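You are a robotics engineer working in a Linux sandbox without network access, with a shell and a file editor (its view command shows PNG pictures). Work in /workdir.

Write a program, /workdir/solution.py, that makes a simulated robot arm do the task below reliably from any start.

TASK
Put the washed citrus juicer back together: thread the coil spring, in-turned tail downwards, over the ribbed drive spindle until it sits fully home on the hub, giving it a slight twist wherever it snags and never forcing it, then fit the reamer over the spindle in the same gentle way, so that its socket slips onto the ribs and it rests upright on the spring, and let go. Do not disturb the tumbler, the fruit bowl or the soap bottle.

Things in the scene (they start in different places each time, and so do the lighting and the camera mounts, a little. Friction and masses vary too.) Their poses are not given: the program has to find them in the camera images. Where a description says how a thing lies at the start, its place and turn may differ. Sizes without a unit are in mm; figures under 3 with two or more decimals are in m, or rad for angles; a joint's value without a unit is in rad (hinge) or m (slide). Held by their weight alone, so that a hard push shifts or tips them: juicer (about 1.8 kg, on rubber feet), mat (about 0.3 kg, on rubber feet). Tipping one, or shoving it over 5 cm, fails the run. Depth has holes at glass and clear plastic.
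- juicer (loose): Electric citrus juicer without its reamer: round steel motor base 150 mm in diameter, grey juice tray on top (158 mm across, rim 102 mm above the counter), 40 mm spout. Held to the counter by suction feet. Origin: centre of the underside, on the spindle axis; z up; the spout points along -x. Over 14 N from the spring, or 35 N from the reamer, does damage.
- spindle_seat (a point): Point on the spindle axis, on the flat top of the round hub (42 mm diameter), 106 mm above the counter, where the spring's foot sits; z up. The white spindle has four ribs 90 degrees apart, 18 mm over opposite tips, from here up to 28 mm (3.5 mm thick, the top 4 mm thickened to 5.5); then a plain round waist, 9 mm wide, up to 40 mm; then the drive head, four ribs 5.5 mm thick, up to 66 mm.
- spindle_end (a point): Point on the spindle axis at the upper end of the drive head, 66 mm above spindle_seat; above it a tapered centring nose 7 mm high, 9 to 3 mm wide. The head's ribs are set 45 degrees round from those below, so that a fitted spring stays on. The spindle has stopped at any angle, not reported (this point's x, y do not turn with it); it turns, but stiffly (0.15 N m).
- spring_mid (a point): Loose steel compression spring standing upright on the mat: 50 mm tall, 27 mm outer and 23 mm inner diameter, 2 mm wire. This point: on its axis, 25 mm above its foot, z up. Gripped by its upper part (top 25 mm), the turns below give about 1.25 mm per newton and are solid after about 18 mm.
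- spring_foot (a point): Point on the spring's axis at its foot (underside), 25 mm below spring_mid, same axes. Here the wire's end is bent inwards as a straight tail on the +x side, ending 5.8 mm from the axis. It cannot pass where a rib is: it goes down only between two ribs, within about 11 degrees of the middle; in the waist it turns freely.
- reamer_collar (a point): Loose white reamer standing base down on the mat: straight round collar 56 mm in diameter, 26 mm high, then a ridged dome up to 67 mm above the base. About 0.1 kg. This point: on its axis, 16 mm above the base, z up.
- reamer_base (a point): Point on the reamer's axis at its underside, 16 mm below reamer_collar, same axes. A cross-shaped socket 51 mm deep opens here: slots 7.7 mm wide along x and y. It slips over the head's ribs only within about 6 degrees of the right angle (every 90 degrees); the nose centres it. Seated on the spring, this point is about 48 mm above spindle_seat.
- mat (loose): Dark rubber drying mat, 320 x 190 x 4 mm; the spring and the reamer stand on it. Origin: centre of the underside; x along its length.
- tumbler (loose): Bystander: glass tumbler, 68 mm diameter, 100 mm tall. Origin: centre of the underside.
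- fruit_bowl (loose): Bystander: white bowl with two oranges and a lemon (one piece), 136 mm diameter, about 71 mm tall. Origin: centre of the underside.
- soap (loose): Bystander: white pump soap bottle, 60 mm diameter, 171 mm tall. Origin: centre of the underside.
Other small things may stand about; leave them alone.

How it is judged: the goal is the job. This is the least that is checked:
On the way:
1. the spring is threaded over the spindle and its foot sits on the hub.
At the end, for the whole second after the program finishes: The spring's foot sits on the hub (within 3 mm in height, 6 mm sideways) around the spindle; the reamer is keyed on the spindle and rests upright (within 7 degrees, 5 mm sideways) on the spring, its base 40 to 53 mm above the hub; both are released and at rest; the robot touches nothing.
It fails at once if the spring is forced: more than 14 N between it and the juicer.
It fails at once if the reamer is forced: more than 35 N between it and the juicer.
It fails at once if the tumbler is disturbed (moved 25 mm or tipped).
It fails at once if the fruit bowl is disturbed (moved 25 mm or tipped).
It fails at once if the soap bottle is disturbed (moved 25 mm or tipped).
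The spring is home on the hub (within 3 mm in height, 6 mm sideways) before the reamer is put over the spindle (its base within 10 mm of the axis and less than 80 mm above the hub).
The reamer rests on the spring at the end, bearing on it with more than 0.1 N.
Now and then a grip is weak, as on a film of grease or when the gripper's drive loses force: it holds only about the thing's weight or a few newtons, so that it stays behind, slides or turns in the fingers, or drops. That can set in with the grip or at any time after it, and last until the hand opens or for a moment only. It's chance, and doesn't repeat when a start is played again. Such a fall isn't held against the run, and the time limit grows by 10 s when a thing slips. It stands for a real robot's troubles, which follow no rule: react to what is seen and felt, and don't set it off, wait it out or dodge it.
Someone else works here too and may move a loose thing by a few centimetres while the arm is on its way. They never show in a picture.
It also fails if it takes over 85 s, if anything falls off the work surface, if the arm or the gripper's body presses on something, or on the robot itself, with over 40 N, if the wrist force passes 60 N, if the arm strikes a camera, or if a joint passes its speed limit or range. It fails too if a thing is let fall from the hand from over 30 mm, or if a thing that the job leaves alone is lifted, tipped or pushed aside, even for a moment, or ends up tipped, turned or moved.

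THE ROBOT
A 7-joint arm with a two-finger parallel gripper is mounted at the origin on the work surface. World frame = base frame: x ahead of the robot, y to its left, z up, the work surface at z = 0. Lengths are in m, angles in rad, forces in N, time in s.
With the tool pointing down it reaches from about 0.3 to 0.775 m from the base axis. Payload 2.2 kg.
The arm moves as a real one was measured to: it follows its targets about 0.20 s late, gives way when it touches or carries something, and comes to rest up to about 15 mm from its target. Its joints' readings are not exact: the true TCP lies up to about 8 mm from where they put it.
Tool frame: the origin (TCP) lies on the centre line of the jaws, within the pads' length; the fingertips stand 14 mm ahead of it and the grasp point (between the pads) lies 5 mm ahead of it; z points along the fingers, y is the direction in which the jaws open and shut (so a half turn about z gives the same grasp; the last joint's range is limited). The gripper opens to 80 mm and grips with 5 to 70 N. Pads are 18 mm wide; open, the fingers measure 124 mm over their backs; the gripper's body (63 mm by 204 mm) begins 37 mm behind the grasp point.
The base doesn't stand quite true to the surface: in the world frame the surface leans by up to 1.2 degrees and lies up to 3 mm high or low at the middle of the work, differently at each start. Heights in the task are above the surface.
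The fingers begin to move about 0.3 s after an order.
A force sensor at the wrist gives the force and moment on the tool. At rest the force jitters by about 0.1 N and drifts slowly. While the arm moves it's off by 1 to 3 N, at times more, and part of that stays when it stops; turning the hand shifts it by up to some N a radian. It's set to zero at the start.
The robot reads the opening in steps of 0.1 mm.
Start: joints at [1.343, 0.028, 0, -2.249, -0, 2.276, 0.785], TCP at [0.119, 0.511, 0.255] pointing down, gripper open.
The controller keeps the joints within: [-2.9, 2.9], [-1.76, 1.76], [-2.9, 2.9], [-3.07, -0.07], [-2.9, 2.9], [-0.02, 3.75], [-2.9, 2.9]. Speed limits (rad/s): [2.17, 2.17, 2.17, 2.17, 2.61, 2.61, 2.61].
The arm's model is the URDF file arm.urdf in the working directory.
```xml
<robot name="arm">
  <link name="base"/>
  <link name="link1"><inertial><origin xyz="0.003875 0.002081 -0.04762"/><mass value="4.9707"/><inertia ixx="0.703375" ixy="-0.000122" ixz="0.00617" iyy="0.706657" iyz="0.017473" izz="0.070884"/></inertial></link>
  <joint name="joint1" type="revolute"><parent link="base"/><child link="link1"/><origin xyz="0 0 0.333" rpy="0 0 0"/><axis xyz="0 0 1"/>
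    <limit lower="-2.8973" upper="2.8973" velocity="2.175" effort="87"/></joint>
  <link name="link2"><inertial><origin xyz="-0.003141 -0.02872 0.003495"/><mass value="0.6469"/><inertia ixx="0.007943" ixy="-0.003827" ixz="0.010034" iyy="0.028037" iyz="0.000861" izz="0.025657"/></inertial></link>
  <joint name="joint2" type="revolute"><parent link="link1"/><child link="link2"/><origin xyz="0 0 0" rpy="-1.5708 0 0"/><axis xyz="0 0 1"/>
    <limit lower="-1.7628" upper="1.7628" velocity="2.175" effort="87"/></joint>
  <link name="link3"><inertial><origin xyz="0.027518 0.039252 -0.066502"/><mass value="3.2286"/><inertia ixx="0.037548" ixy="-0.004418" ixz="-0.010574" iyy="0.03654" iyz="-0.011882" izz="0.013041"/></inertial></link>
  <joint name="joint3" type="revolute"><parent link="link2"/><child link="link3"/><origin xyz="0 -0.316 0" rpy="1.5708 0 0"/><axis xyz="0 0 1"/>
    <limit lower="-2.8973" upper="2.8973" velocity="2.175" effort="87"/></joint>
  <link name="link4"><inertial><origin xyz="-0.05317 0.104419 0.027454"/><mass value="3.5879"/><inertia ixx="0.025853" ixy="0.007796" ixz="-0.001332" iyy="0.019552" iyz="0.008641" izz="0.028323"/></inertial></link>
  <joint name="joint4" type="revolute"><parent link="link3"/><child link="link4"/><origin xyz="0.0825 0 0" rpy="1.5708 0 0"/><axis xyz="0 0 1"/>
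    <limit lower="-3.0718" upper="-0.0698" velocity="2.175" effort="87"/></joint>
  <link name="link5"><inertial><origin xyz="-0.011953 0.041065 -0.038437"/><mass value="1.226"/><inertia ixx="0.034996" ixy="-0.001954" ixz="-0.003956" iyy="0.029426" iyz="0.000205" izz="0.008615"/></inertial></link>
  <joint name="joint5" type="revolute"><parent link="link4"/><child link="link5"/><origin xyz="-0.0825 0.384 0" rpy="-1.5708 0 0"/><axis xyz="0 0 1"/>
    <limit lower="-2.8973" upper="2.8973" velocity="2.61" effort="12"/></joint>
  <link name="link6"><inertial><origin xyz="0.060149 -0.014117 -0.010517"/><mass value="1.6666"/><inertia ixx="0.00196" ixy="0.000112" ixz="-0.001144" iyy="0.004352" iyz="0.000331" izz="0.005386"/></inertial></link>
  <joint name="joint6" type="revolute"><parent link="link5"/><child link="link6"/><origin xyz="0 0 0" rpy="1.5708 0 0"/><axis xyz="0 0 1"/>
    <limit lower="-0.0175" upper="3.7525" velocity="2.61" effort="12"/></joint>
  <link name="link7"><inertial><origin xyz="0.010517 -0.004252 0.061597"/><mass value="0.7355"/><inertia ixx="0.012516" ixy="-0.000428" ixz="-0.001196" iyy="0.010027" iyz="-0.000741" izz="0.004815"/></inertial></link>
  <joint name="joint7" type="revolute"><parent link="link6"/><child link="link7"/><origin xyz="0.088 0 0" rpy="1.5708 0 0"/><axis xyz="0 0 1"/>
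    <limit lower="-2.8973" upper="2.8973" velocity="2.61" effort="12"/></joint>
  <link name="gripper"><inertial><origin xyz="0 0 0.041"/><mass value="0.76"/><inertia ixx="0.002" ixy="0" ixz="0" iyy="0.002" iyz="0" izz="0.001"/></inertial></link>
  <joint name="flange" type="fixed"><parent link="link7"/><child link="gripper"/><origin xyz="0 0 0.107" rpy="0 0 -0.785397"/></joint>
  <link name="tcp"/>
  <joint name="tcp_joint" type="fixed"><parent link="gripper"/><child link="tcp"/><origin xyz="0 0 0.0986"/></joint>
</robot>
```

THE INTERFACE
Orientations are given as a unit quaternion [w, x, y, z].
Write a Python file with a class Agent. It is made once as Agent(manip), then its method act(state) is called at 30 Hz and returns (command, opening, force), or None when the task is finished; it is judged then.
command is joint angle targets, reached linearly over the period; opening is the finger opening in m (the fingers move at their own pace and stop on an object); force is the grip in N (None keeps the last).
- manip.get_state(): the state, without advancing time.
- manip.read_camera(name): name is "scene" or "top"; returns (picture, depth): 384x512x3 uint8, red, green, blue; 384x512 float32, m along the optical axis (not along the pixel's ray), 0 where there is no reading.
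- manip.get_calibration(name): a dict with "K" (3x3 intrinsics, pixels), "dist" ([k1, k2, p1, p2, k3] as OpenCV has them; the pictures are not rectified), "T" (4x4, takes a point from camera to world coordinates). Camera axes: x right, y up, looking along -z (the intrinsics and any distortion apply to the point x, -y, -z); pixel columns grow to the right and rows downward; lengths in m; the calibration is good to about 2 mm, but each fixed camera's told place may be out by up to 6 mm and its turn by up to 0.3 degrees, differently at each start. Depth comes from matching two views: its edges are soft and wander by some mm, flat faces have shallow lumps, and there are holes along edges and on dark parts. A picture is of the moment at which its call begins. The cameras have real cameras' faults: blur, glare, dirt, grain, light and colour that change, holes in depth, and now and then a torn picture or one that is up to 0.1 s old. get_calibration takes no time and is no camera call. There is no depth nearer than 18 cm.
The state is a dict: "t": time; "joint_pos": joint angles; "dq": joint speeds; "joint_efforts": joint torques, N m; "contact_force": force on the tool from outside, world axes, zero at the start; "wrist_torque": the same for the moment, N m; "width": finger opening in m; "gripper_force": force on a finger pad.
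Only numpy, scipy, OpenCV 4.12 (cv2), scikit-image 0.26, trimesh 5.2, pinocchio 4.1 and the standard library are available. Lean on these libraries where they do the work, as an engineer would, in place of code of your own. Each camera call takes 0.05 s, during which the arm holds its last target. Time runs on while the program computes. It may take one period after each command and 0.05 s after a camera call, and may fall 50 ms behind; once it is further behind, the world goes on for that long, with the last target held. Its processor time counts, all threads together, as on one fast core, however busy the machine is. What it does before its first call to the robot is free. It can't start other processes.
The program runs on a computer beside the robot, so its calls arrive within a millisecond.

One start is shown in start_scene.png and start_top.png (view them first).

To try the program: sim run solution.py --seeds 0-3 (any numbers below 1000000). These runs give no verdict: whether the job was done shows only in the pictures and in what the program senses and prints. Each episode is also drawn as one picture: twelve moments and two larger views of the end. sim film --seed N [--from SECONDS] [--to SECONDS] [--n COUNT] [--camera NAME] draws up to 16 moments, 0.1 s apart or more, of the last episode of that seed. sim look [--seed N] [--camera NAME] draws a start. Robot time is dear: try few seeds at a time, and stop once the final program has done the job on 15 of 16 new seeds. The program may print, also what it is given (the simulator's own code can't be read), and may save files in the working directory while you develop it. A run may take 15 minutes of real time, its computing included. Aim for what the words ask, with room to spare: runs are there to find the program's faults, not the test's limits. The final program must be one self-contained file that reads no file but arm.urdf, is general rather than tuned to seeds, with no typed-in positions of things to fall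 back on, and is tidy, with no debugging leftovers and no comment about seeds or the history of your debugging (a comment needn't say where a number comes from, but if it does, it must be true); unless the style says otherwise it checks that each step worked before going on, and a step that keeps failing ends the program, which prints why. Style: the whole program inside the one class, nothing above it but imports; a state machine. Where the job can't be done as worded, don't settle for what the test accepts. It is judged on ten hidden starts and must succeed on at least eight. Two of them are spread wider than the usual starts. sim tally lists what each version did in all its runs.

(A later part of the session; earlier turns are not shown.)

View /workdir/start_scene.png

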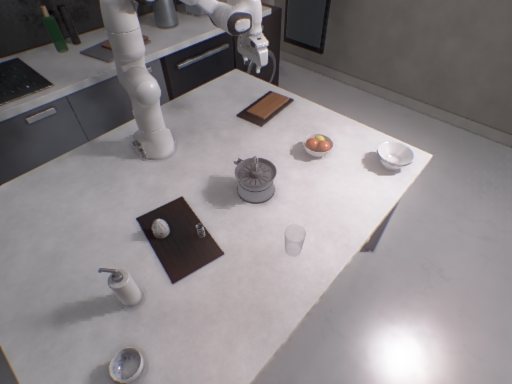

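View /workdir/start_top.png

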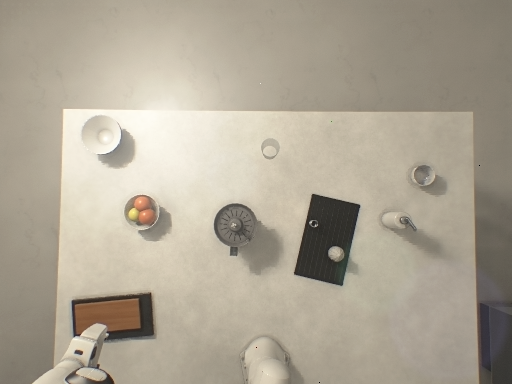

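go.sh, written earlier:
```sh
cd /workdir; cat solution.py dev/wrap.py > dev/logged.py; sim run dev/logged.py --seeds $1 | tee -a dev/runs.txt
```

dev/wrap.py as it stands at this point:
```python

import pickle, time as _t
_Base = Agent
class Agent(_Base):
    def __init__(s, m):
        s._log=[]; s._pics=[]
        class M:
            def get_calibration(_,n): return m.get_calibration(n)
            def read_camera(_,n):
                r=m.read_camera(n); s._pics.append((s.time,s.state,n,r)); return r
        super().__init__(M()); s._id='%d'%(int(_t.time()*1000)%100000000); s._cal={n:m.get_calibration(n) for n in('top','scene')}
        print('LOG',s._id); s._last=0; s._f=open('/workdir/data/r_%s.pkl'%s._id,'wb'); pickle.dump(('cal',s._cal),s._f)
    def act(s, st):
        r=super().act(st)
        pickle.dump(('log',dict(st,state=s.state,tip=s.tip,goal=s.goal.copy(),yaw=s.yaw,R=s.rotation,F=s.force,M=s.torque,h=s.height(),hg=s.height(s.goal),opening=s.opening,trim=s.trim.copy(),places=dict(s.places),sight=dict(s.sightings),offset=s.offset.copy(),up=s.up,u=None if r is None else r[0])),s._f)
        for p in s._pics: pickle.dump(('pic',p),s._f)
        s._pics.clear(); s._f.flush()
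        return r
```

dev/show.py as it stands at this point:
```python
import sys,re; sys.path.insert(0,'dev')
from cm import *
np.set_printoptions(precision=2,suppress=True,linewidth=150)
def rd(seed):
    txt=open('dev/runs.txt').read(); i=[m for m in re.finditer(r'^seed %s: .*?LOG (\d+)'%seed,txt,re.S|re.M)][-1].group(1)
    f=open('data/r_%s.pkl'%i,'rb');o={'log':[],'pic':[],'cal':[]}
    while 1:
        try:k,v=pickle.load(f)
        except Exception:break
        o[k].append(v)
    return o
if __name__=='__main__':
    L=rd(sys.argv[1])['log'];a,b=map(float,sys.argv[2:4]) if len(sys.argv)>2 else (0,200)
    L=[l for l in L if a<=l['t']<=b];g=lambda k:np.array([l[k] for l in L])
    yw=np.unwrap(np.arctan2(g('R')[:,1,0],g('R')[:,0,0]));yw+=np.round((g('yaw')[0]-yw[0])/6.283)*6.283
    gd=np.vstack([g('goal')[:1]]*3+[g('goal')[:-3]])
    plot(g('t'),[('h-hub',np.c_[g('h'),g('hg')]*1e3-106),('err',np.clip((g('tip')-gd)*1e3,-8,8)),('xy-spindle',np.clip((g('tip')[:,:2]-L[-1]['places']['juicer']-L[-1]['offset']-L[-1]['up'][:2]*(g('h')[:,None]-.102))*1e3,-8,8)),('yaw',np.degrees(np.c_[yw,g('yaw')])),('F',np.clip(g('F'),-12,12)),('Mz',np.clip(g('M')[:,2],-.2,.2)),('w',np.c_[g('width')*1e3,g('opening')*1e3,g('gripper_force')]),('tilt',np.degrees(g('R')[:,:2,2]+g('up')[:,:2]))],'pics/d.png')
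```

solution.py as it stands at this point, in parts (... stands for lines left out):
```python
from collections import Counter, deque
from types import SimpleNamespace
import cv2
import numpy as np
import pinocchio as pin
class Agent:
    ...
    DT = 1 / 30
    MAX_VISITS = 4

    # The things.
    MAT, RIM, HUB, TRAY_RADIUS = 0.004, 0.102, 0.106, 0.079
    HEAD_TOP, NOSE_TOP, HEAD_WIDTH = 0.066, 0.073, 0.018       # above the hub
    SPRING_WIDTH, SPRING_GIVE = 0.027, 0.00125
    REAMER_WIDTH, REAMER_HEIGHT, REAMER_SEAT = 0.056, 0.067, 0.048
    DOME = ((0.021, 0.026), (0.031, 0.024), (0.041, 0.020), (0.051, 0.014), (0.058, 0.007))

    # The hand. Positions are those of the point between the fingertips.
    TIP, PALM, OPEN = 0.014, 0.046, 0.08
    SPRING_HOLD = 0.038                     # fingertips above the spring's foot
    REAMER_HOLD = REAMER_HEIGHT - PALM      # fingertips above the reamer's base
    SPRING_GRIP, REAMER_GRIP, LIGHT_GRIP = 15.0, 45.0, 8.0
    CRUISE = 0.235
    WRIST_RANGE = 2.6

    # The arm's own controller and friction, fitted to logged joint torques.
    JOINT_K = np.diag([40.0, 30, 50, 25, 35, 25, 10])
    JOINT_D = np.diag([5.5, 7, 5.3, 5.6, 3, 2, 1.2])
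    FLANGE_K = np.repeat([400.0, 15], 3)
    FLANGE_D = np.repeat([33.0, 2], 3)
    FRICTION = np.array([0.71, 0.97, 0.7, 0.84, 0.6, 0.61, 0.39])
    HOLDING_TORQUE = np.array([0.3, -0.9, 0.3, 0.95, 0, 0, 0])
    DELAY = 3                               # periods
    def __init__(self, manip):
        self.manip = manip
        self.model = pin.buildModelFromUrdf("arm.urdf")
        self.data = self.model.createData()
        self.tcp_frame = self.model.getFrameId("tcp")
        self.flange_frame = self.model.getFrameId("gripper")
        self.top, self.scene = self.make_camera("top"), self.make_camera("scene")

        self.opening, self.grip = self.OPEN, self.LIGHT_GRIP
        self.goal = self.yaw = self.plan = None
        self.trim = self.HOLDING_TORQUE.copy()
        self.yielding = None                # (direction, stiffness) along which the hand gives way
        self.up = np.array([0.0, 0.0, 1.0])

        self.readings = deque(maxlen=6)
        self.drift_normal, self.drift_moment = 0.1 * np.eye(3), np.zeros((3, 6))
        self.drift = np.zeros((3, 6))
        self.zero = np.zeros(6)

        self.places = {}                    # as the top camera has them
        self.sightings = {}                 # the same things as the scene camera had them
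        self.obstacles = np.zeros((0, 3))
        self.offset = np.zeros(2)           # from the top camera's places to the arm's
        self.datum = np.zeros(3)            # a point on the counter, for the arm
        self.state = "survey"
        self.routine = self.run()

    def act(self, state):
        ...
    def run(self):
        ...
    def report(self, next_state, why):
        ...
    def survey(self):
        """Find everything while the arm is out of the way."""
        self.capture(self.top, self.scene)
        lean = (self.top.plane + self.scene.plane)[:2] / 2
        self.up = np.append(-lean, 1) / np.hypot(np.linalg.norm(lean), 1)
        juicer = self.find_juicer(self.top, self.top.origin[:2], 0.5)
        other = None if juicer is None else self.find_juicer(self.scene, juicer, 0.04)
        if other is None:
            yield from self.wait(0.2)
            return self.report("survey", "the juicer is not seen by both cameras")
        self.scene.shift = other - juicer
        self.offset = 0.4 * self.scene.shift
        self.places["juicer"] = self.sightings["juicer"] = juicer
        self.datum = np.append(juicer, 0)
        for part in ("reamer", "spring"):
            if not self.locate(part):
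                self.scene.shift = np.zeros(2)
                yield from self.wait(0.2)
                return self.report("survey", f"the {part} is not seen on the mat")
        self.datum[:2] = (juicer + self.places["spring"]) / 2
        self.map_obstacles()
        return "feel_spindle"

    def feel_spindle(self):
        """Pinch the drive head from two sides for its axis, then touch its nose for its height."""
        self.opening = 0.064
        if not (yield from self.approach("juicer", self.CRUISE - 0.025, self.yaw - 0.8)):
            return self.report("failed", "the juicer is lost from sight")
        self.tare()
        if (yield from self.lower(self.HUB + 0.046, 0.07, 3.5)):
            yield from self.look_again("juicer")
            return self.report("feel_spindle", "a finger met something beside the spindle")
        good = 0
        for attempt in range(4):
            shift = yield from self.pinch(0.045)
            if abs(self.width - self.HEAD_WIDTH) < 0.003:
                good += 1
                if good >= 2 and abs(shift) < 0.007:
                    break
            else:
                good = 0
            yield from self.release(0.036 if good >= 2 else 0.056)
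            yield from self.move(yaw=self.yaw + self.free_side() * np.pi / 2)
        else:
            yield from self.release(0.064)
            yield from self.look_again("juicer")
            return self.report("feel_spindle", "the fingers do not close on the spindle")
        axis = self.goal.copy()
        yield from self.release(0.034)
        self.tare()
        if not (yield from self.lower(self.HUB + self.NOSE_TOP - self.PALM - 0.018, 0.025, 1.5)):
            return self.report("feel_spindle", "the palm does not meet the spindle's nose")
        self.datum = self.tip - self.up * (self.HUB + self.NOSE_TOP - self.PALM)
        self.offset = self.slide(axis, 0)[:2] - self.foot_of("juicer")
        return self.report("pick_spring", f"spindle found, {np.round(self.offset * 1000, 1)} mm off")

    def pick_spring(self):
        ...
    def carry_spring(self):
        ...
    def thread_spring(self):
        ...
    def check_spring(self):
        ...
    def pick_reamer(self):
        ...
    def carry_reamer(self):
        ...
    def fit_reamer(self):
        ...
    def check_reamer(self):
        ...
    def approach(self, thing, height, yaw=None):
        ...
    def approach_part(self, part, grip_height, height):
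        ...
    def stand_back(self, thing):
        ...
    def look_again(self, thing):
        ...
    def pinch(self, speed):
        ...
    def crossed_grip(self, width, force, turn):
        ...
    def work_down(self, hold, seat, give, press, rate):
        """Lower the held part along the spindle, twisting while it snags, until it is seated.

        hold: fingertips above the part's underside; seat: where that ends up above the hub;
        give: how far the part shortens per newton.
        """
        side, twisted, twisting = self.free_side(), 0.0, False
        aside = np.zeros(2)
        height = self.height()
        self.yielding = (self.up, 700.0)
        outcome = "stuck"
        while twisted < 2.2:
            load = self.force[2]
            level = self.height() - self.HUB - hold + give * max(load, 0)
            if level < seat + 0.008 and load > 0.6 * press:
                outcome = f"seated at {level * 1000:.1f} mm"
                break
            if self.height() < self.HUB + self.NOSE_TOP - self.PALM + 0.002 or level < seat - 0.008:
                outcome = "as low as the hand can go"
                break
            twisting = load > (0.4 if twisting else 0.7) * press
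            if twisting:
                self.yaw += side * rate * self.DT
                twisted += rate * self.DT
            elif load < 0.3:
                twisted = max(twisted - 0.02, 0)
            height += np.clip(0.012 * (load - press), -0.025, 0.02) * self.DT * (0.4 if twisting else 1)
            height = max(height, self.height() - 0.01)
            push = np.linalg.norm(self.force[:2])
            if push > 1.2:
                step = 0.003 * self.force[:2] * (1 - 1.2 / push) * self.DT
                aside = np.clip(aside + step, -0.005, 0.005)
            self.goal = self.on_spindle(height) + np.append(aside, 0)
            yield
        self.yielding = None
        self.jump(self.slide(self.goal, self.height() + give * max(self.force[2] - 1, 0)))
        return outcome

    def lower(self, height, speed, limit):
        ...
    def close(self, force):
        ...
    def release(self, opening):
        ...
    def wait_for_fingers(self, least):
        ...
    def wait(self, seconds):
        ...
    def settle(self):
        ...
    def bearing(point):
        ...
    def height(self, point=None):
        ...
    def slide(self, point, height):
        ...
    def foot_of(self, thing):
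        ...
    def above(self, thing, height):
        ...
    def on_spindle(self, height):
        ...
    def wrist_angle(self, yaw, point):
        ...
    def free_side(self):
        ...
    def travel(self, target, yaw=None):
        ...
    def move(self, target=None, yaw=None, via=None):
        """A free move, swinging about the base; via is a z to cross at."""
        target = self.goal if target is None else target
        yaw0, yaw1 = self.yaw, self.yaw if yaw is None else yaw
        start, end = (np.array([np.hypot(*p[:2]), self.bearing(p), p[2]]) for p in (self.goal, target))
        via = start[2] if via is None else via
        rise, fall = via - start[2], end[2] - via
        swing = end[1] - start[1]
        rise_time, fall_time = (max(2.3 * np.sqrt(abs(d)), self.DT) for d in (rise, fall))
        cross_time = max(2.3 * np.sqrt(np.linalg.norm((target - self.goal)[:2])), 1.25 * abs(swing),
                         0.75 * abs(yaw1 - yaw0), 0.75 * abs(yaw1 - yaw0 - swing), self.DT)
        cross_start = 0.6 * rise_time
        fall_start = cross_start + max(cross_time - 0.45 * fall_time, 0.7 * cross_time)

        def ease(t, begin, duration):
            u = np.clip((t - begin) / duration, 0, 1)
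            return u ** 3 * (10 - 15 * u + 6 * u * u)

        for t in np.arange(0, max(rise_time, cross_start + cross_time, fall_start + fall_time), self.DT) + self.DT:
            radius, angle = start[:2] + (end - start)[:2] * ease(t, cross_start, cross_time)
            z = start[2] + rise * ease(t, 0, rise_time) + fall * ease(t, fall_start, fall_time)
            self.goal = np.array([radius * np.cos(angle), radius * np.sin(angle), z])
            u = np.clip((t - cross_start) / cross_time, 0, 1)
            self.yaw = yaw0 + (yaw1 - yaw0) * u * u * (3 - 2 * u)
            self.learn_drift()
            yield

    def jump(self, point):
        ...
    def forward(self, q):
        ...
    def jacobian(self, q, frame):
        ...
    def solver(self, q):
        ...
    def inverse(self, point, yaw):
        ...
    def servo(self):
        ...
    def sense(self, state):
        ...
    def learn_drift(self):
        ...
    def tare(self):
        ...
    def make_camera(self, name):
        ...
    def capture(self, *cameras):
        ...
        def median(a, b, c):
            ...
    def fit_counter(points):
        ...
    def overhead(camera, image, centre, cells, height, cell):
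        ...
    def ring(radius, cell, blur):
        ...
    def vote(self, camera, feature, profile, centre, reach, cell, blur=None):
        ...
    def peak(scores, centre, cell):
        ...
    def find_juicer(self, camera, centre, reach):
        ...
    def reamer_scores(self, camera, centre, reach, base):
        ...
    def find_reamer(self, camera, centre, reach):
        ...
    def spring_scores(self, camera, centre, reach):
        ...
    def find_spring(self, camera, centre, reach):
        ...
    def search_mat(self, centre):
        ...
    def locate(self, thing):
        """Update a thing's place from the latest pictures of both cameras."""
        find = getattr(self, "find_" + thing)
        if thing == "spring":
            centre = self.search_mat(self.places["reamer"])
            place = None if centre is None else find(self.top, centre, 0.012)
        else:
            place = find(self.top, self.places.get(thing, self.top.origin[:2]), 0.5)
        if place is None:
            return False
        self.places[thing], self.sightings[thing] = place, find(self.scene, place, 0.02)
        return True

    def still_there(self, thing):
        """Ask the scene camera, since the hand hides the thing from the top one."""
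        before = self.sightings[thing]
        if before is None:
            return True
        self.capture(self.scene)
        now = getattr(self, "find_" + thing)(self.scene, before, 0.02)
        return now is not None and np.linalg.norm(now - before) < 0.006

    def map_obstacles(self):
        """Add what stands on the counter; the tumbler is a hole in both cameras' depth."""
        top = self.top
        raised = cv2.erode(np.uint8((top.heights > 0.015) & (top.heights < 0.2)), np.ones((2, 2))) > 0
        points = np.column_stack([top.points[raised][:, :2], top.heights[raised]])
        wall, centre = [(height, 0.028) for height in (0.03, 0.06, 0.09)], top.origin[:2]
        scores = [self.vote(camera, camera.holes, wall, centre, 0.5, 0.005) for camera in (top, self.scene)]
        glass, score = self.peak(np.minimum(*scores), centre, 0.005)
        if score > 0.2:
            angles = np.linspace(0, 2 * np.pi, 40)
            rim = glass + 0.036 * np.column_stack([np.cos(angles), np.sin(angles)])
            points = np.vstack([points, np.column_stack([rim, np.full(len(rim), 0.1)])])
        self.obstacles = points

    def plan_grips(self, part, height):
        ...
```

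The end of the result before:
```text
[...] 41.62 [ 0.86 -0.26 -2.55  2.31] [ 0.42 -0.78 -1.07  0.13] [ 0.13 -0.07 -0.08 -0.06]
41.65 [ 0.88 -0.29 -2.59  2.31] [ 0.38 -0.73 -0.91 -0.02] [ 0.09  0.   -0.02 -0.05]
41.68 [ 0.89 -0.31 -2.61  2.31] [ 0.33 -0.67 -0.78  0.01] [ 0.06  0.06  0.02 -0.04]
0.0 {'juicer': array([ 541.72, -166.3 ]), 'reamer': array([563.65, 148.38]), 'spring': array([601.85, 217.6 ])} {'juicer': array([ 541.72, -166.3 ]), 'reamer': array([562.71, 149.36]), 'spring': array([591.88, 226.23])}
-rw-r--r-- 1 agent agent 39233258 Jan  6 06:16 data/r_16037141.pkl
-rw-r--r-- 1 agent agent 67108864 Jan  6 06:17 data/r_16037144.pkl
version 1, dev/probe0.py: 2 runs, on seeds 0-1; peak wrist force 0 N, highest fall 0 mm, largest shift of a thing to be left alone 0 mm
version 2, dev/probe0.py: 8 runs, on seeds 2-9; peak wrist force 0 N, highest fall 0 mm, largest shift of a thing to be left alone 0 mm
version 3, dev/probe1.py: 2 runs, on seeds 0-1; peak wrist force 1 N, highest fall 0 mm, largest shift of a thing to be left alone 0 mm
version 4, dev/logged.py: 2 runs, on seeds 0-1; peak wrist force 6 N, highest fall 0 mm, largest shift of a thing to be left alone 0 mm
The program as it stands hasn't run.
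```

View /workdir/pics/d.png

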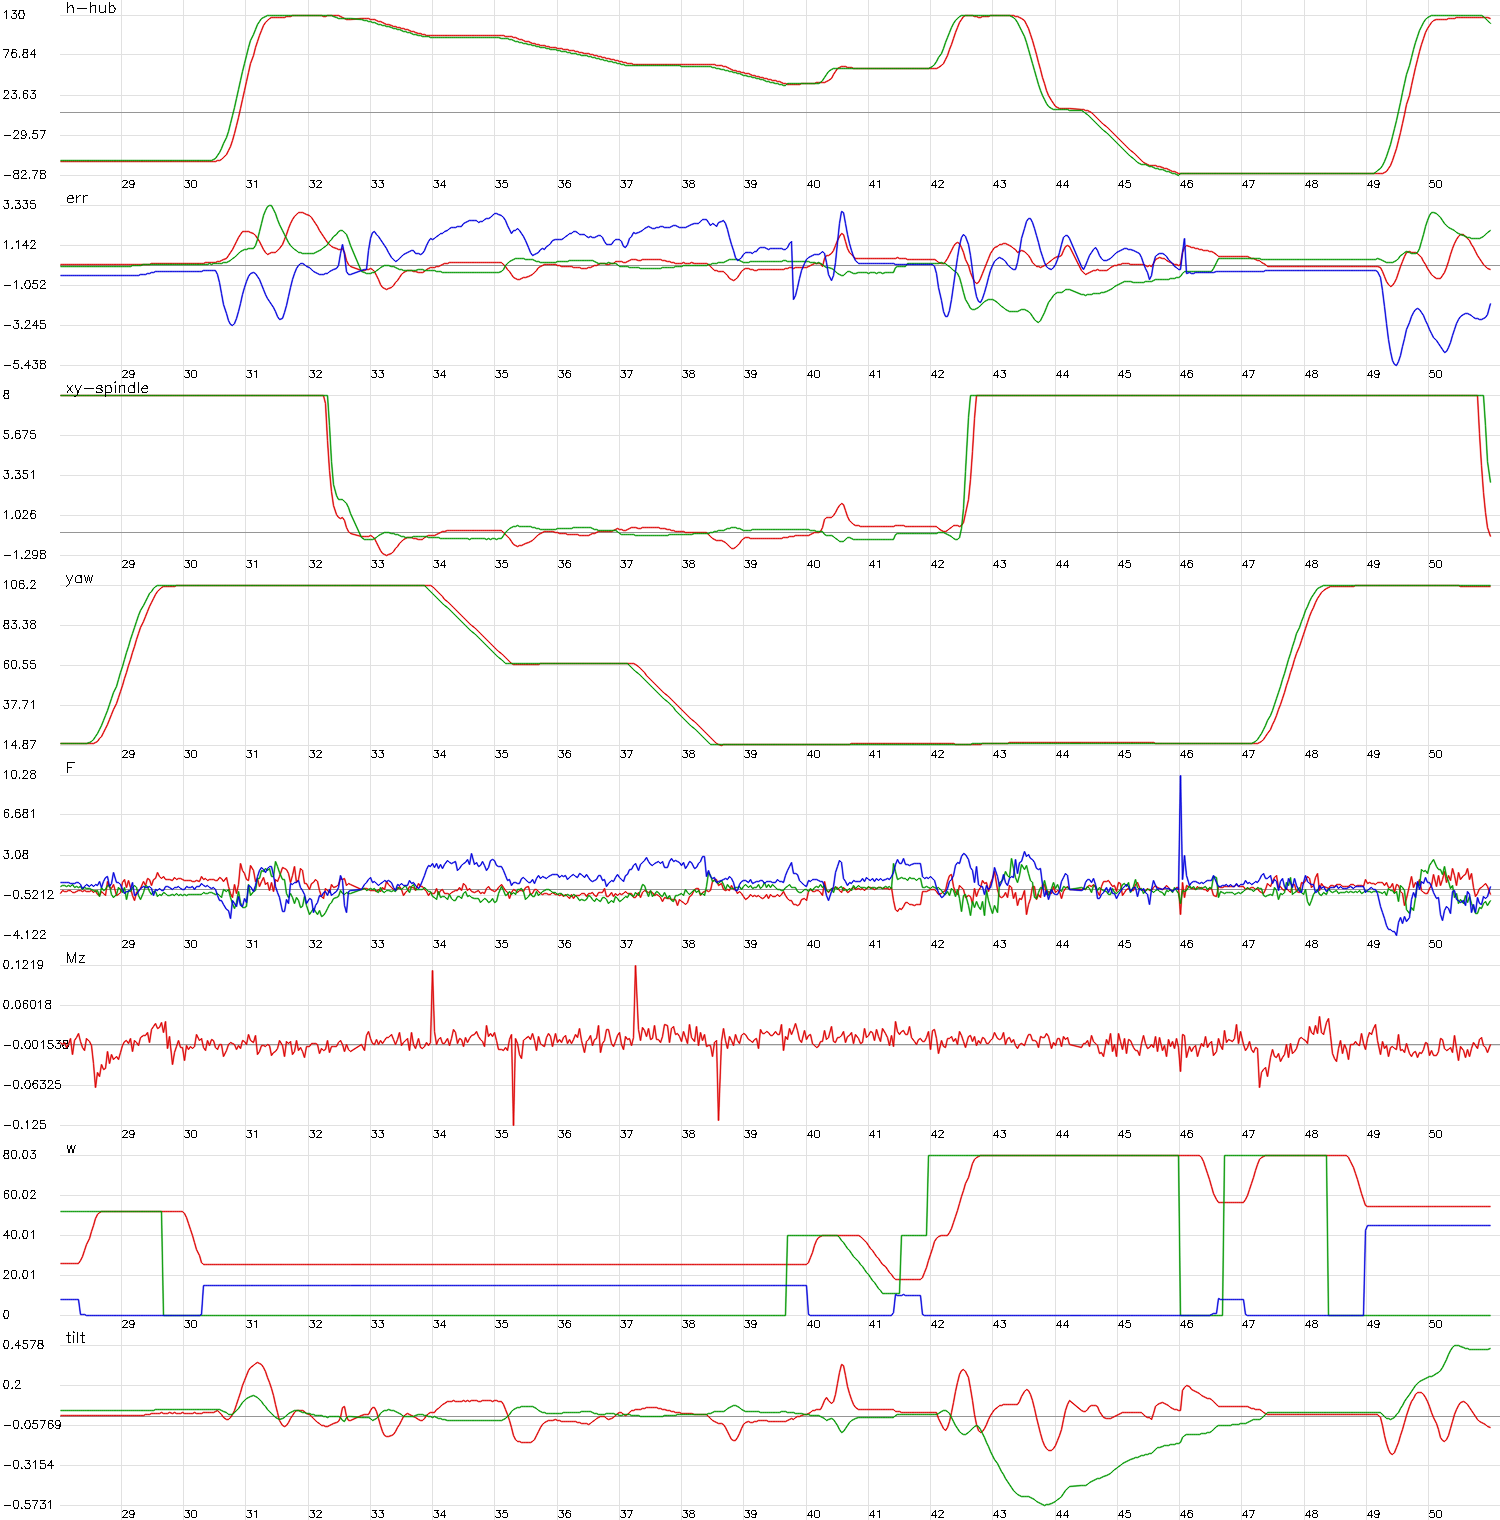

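```bash
cd /workdir; cat > dev/still.py <<'E'
import sys; sys.path.insert(0,'dev'); sys.path.insert(0,'.')
from show import *
from solution import Agent
def caps(seed):
    Z=rd(seed);P=Z['pic'];cal=Z['cal'][0]
    class M:
        i=0
        def get_calibration(s,n): return cal[n]
        def read_camera(s,n):
            s.i+=1;r=P[s.i-1][3]
            return r if r[0].ndim==3 else (cv2.imdecode(r[0],1),cv2.imdecode(r[1],-1).astype('f4')/1e4)
    m=M();a=Agent(m);a.sense(Z['log'][0])
    try: next(a.survey())
    except StopIteration: pass
    yield a,0,'survey','scene',Z
    while m.i+3<=len(P):
        t,st,n,_=P[m.i];a.capture(getattr(a,n));yield a,t,st,n,Z
if __name__=='__main__':
  rows=[]
  for seed in sys.argv[1:]:
    for a,t,st,n,Z in caps(seed):
        if n!='scene' or st not in('survey','pick_spring'):continue
        c=a.scene;p=a.places['spring'];sc=a.spring_scores(c,p,.04);print(t,(a.peak(sc,p,.002)[0]-p)*1e3,sc.max(),sc[20,20])
        r=lambda x:cv2.resize(np.clip(x,0,255).astype('u1'),(200,200))
        rows.append(np.vstack([r(a.overhead(c,c.grey,p,30,.028,.002)*1.5),r(a.overhead(c,c.heights,p,30,.028,.002)*5000+50),r(a.overhead(c,c.holes,p,30,.028,.002)*255),r(sc*120)]))
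  cv2.imwrite('pics/d.png',np.hstack(rows[:9]))
E
python3 dev/still.py 0 1
```

View /workdir/pics/d.png

```text
0 [-4.2  3.9] 1.8049135 1.6491389
12.2167 [-3.14  3.79] 1.7851931 1.6621416
0 [-9.97  8.63] 1.415973 1.2284768
12.275 [2.41 2.44] 1.1078553 1.0658243
14.525 [-3.16  6.48] 1.4091208 1.3235953
16.8583 [-11.72   8.97] 1.24378 1.0079793
19.1083 [-0.01  3.27] 1.1915313 1.1561178
21.4417 [-10.81   8.22] 1.0465233 1.0272057
23.6917 [-10.21   9.61] 1.3495098 1.1392664
26.1 [-11.15   8.24] 1.244068 1.1316763
```

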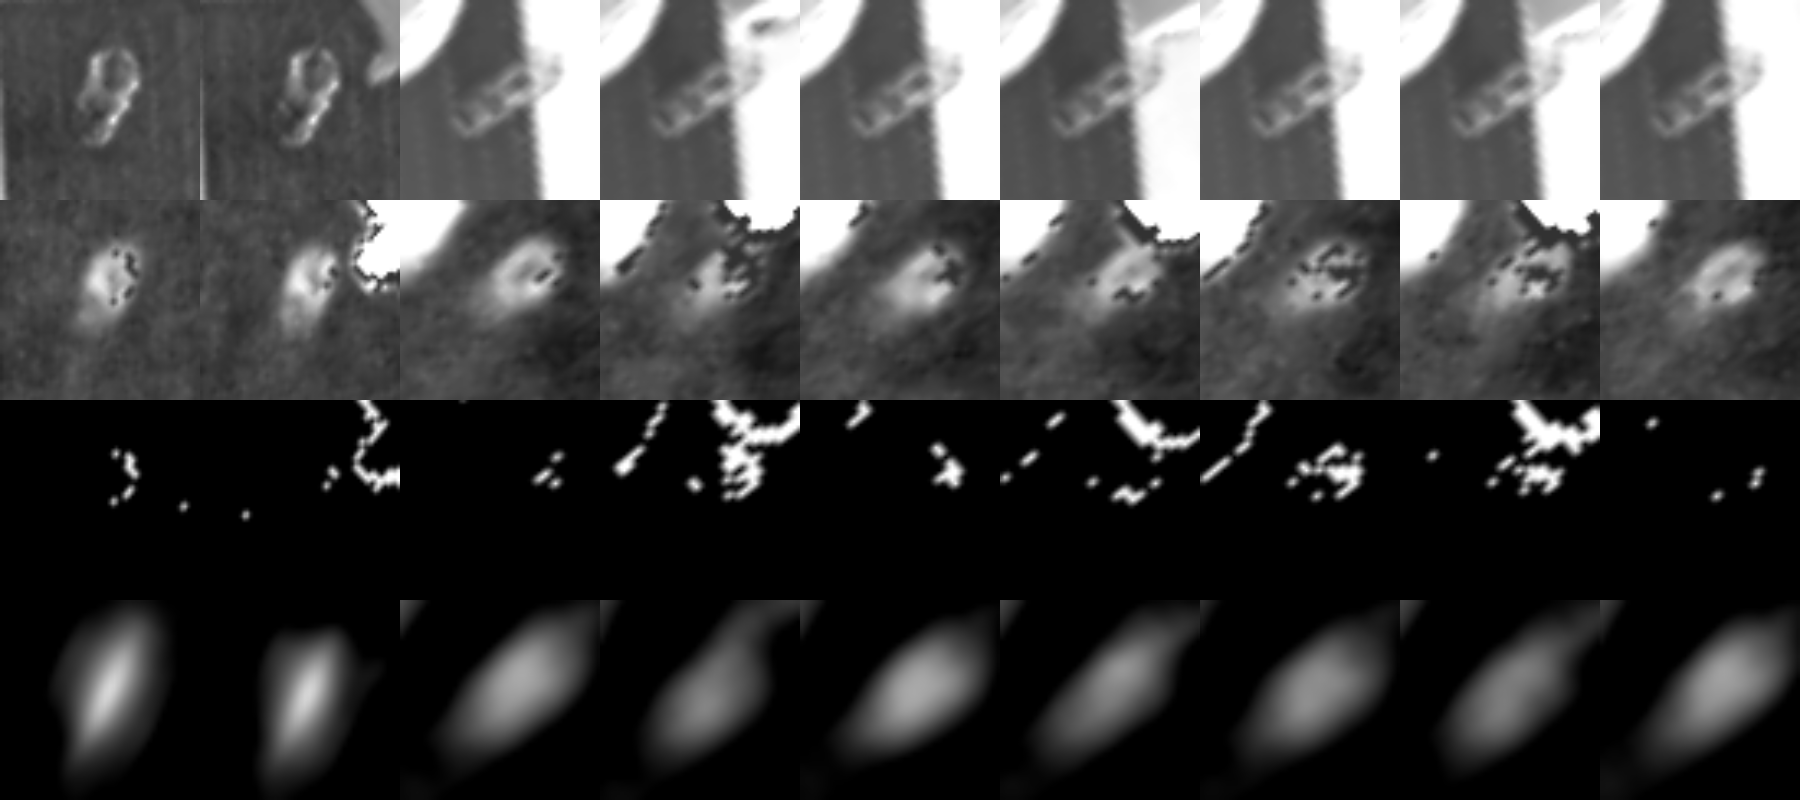

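```bash
cd /workdir; python3 - <<'E'
s=open('solution.py').read()
def rep(a,b,n=1):
    global s
    assert s.count(a)>=1,a
    s=s.replace(a,b)
rep("CRUISE = 0.235","CRUISE = 0.25")
rep("self.CRUISE - 0.025","self.HUB + self.NOSE_TOP + 0.035")
rep("""        self.sightings = {}                 # the same things as the scene camera had them
""","""        self.looks = {}                     # what the scene camera showed there at the time
""")
rep("""        self.places["juicer"] = self.sightings["juicer"] = juicer
""","""        self.remember("juicer", juicer)
""")
rep("""        self.places[thing], self.sightings[thing] = place, find(self.scene, place, 0.02)
        return True
""","""        self.remember(thing, place)
        return True

    def patch(self, thing, margin):
        \"\"\"The scene camera's fine detail around a thing's place, and where nothing taller hides it.\"\"\"
        scene, (level, radius, top) = self.scene, self.PATCHES[thing]
        detail = scene.grey.astype(np.float32) - cv2.medianBlur(scene.grey, 9)
        hidden = cv2.dilate(np.uint8(scene.heights > top + 0.015), np.ones((9, 9)))
        cells = round(radius / 0.002) + margin
        detail, hidden = (self.overhead(scene, image, self.places[thing], cells, level, 0.002)
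                          for image in (np.clip(detail, -25, 25), hidden))
        return detail, hidden < 0.1

    def remember(self, thing, place):
        self.places[thing] = place
        self.looks[thing] = self.patch(thing, 0)
""")
a=s.index('        before = self.sightings[thing]');b=s.index('    def map_obstacles')
s=s[:a]+"""        self.capture(self.scene)
        (before, clear_before), (now, clear_now) = self.looks[thing], self.patch(thing, 8)
        cells = len(before) // 2
        inside = np.hypot(*np.mgrid[-cells:cells + 1, -cells:cells + 1]) <= cells
        mask = inside & clear_before & clear_now[8:-8, 8:-8]
        if mask.sum() < 0.3 * inside.sum():
            return True
        likeness = cv2.matchTemplate(now, before, cv2.TM_CCORR_NORMED, mask=np.float32(mask))
        shift, score = self.peak(np.nan_to_num(likeness), np.zeros(2), 0.002)
        self.likeness = (thing, shift, score, mask.sum() / inside.sum())
        return score > 0.4 and np.linalg.norm(shift) < 0.003

"""+s[b:]
rep("""    # The hand. Pos""","""    PATCHES = {"juicer": (0.1, 0.08, 0.12), "spring": (0.028, 0.024, 0.055),   # level, radius, top
               "reamer": (0.035, 0.034, 0.072)}

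    # The hand. Pos""")
rep("0.051, 0.014), (0.058, 0.007))\n\n","0.051, 0.014), (0.058, 0.007))\n")
rep("1.25 * abs(swing),\n","1.4 * abs(swing),\n                         7.5 * abs(end[0] - start[0]),\n")
rep("press=2.5","press=4.5");rep("press=3.0","press=4.5")
rep("(0.4 if twisting else 0.7) * press","(0.45 if twisting else 0.7) * press")
rep("elif load < 0.3:","elif load < 0.3 * press:")
rep("self.height() - 0.01)","self.height() - 0.012)")
open('solution.py','w').write(s)
s=open('dev/wrap.py').read()
rep("(s.time,s.state,n,r)","(s.time,s.state,n,r)")
rep("sight=dict(s.sightings),","")
rep("for p in s._pics: pickle.dump(('pic',p),s._f)","""for p in s._pics:
            s._n+=1
            if s._n%45==1: s._pf=open('/workdir/data/r_%s_%03d.pic'%(s._id,s._n),'wb')
            pickle.dump(('pic',p),s._pf); s._pf.flush()""")
rep("s._log=[];","s._n=0;")
s+="""    def still_there(s,thing):
        s.likeness=None; r=super().still_there(thing)
        if s.likeness and (not r or s.likeness[2]<.65): print('   [still]',r,s.likeness)
        return r
"""
open('dev/wrap.py','w').write(s)
s=open('dev/show.py').read()
a=s.index("    f=open(");b=s.index("    return o")
s=s[:a]+"""    o={'log':[],'pic':[],'cal':[]}
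    for fn in ['data/r_%s.pkl'%i]+(sorted(glob.glob('data/r_%s_*.pic'%i)) if pics else []):
        f=open(fn,'rb')
        while 1:
            try:k,v=pickle.load(f)
            except Exception:break
            o[k].append(v)
"""+s[b:]
rep("def rd(seed)","def rd(seed,pics=True)");rep("rd(sys.argv[1])","rd(sys.argv[1],False)")
open('dev/show.py','w').write(s)
E
cat > /tmp/b.py <<'E'
import sys; sys.path.insert(0,'dev')
from still import *
for seed in sys.argv[1:]:
    for a,t,st,n,Z in caps(seed):
        if n!='scene' or t==0:continue
        cap=a.capture;a.capture=lambda *x:None;o=[]
        for th in a.places:
            a.likeness=None;a.still_there(th);o.append(a.likeness and '%s %s %.2f %.2f'%(th[0],a.likeness[1]*1e3,*a.likeness[2:]))
        a.capture=cap;print('%.1f'%t,st,o)
E
python3 /tmp/b.py 0 1; df -h /workdir | tail -1
```

```text
2.6 feel_spindle ['j [-0.   -0.02] 0.99 0.84', 'r [ 0.43 -0.51] 0.86 1.00', 's [-0.09 -0.05] 0.97 1.00']
12.2 pick_spring ['j [-0.02 -0.02] 0.99 0.85', 'r [0.02 0.04] 0.98 1.00', 's [0.12 0.15] 0.96 0.99']
19.1 carry_spring ['j [ 0.06 -0.04] 0.99 0.85', 'r [ 0.53 -0.36] 0.88 1.00', 's [2.37 3.76] 0.29 1.00']
28.9 pick_reamer ['j [ 0.03 -0.04] 0.98 0.82', 'r [0.2  0.16] 0.97 0.50', 's [16. 16.] 0.40 1.00']
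36.1 carry_reamer ['j [0.05 0.01] 0.97 0.79', 'r [16. -8.] 0.19 1.00', 's [0.13 3.24] 0.41 1.00']
42.2 check_reamer ['j [-0.03  0.12] 0.96 0.71', 'r [ 9.85 -6.36] 0.27 1.00', 's [-5.63  3.17] 0.30 1.00']
2.9 feel_spindle ['j [ 0.   -0.03] 0.97 0.77', 'r [-0.08 -0.04] 0.99 1.00', 's [ 0.02 -0.05] 1.00 1.00']
12.3 pick_spring ['j [-0.18 -0.1 ] 0.99 0.85', 'r [-0.1  -0.06] 0.99 1.00', 's [0.05 0.06] 0.99 1.00']
14.5 pick_spring ['j [-0.21 -0.13] 0.99 0.85', 'r [0.01 0.02] 1.00 1.00', 's [ 0.   -0.05] 1.00 1.00']
16.9 pick_spring ['j [-0.18 -0.1 ] 0.99 0.84', 'r [-0.08 -0.04] 0.99 1.00', 's [0.03 0.03] 0.99 1.00']
19.1 pick_spring ['j [-0.2  -0.12] 0.99 0.84', 'r [-0.01  0.01] 1.00 1.00', 's [ 0.   -0.07] 1.00 1.00']
21.4 pick_spring ['j [-0.2 -0.1] 0.99 0.85', 'r [-0.1  -0.05] 1.00 1.00', 's [0.02 0.03] 0.99 1.00']
23.7 pick_spring ['j [-0.18 -0.11] 0.99 0.83', 'r [0.   0.04] 1.00 1.00', 's [-0.   -0.04] 1.00 1.00']
26.1 pick_spring ['j [-0.2  -0.11] 0.99 0.85', 'r [-0.09 -0.04] 1.00 1.00', 's [0.04 0.03] 1.00 0.99']
32.7 carry_spring ['j [-0.19 -0.2 ] 0.96 0.84', 'r [-0.06 -0.06] 0.99 1.00', 's [-13.09  -1.5 ] 0.42 1.00']
44.2 pick_reamer ['j [-0.18 -0.14] 0.97 0.81', 'r [-0.12 -0.16] 1.00 0.66', 's [-12.9   -1.22] 0.40 1.00']
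/dev/vda        252G  2.4G   79G   3% /
```

```bash
cd /workdir; sed -i 's/return score > 0.4 and np/return score > 0.6 and np/' solution.py; sed -i 's/likeness\[2\]<.65/likeness[2]<.8/' dev/wrap.py; bash dev/go.sh 2-9
```

```text
seed 2: ran (49.39 s, 0.28 s of it while the program computed)
  peaks (forces smoothed over 0.04 s; joint_speed as a share of its limit): {'wrist_N': 5.95, 'joint_speed': 0.75}; upsets: ['juicer was moved 19 mm at 2.9 s']
  printed:
    LOG 16377938
    12.6 s, feel_spindle: spindle found, [16.7 -8.3] mm off -> pick_spring
    23.9 s, pick_spring: the fingers do not close on the spring -> pick_spring
    31.8 s, pick_spring: a finger met something on the way down -> pick_spring
    39.6 s, pick_spring: a finger met something on the way down -> pick_spring
    47.5 s, pick_spring: a finger met something on the way down -> pick_spring
    47.5 s, pick_spring: it still fails after 4 tries -> failed
seed 3: ran (48.98 s, 0.08 s of it while the program computed)
  peaks (forces smoothed over 0.04 s; joint_speed as a share of its limit): {'wrist_N': 6.72, 'joint_speed': 0.75}; upsets: ['juicer was moved 25 mm at 2.1 s']
  printed:
    LOG 16378397
       [still] False ('juicer', array([-0.012,  0.016]), np.float32(0.5122337), np.float64(0.7198009950248756))
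    3.1 s, feel_spindle: the juicer is not where it was -> feel_spindle
    15.1 s, feel_spindle: spindle found, [ 2.7 -2.1] mm off -> pick_spring
    30.3 s, thread_spring: seated at 0.5 mm -> check_spring
    32.1 s, check_spring: the spring is home -> pick_reamer
    44.9 s, fit_reamer: seated at 47.7 mm -> check_reamer
seed 4: ran (50.14 s, 0.06 s of it while the program computed)
  peaks (forces smoothed over 0.04 s; joint_speed as a share of its limit): {'wrist_N': 6.48, 'joint_speed': 0.75}
  printed:
    LOG 16377963
    9.6 s, feel_spindle: spindle found, [ 6.1 -6.5] mm off -> pick_spring
    25.7 s, thread_spring: seated at 0.6 mm -> check_spring
    27.6 s, check_spring: the spring is home -> pick_reamer
    44.4 s, fit_reamer: twisting does not free the reamer -> fit_reamer
    45.7 s, fit_reamer: seated at 50.0 mm -> check_reamer
seed 5: ran (44.84 s, 0.16 s of it while the program computed)
  peaks (forces smoothed over 0.04 s; joint_speed as a share of its limit): {'wrist_N': 5.83, 'joint_speed': 0.76}
  printed:
    LOG 16377601
    10.6 s, feel_spindle: spindle found, [ 2.8 -3.4] mm off -> pick_spring
    26.0 s, thread_spring: seated at 0.4 mm -> check_spring
    27.8 s, check_spring: the spring is home -> pick_reamer
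    41.1 s, fit_reamer: seated at 47.9 mm -> check_reamer
seed 6: ran (59.08 s, 0.47 s of it while the program computed)
  peaks (forces smoothed over 0.04 s; joint_speed as a share of its limit): {'wrist_N': 6.22, 'joint_speed': 0.75}
  printed:
    LOG 16528680
    8.7 s, feel_spindle: spindle found, [5.5 0.2] mm off -> pick_spring
    20.1 s, pick_spring: the fingers do not close on the spring -> pick_spring
    32.5 s, pick_spring: the fingers do not close on the spring -> pick_spring
    44.9 s, pick_spring: the fingers do not close on the spring -> pick_spring
    57.2 s, pick_spring: the fingers do not close on the spring -> pick_spring
    57.2 s, pick_spring: it still fails after 4 tries -> failed
seed 7: ran (44.5 s, 0.12 s of it while the program computed)
  peaks (forces smoothed over 0.04 s; joint_speed as a share of its limit): {'wrist_N': 5.46, 'joint_speed': 0.75}
  printed:
    LOG 16536536
    10.1 s, feel_spindle: spindle found, [ 0.8 -0.7] mm off -> pick_spring
    23.6 s, thread_spring: seated at 1.2 mm -> check_spring
    25.5 s, check_spring: the spring is home -> pick_reamer
    41.1 s, fit_reamer: seated at 53.1 mm -> check_reamer
seed 8: ran (38.04 s, 0.39 s of it while the program computed)
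  peaks (forces smoothed over 0.04 s; joint_speed as a share of its limit): {'wrist_N': 5.94, 'joint_speed': 0.75}; upsets: ['juicer was moved 16 mm at 2.9 s']
  printed:
    LOG 16540867
    14.9 s, feel_spindle: spindle found, [15.  16.3] mm off -> pick_spring
    20.6 s, pick_spring: a finger met something on the way down -> pick_spring
    25.8 s, pick_spring: a finger met something on the way down -> pick_spring
    31.0 s, pick_spring: a finger met something on the way down -> pick_spring
    36.2 s, pick_spring: a finger met something on the way down -> pick_spring
    36.2 s, pick_spring: it still fails after 4 tries -> failed
seed 9: ran (60.32 s, 0.12 s of it while the program computed)
  peaks (forces smoothed over 0.04 s; joint_speed as a share of its limit): {'wrist_N': 8.46, 'joint_speed': 0.76}; upsets: ['juicer was moved 22 mm at 3.8 s']
  printed:
    LOG 16561224
    19.4 s, feel_spindle: the fingers do not close on the spindle -> feel_spindle
    28.4 s, feel_spindle: spindle found, [-3.7 -5. ] mm off -> pick_spring
    44.3 s, thread_spring: twisting does not free the spring -> thread_spring
    49.0 s, thread_spring: twisting does not free the spring -> thread_spring
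    53.5 s, thread_spring: twisting does not free the spring -> thread_spring
    58.8 s, thread_spring: twisting does not free the spring -> thread_spring
    58.8 s, thread_spring: it still fails after 4 tries -> failed
seed 2 drawn, picture: /workdir/pics/film_22_2.png
seed 3 drawn, picture: /workdir/pics/film_22_3.png
seed 4 drawn, picture: /workdir/pics/film_22_4.png
seed 5 drawn, picture: /workdir/pics/film_22_5.png
seed 6 drawn, picture: /workdir/pics/film_22_6.png
seed 7 drawn, picture: /workdir/pics/film_22_7.png
seed 8 drawn, picture: /workdir/pics/film_22_8.png
seed 9 drawn, picture: /workdir/pics/film_22_9.png
8 run
```

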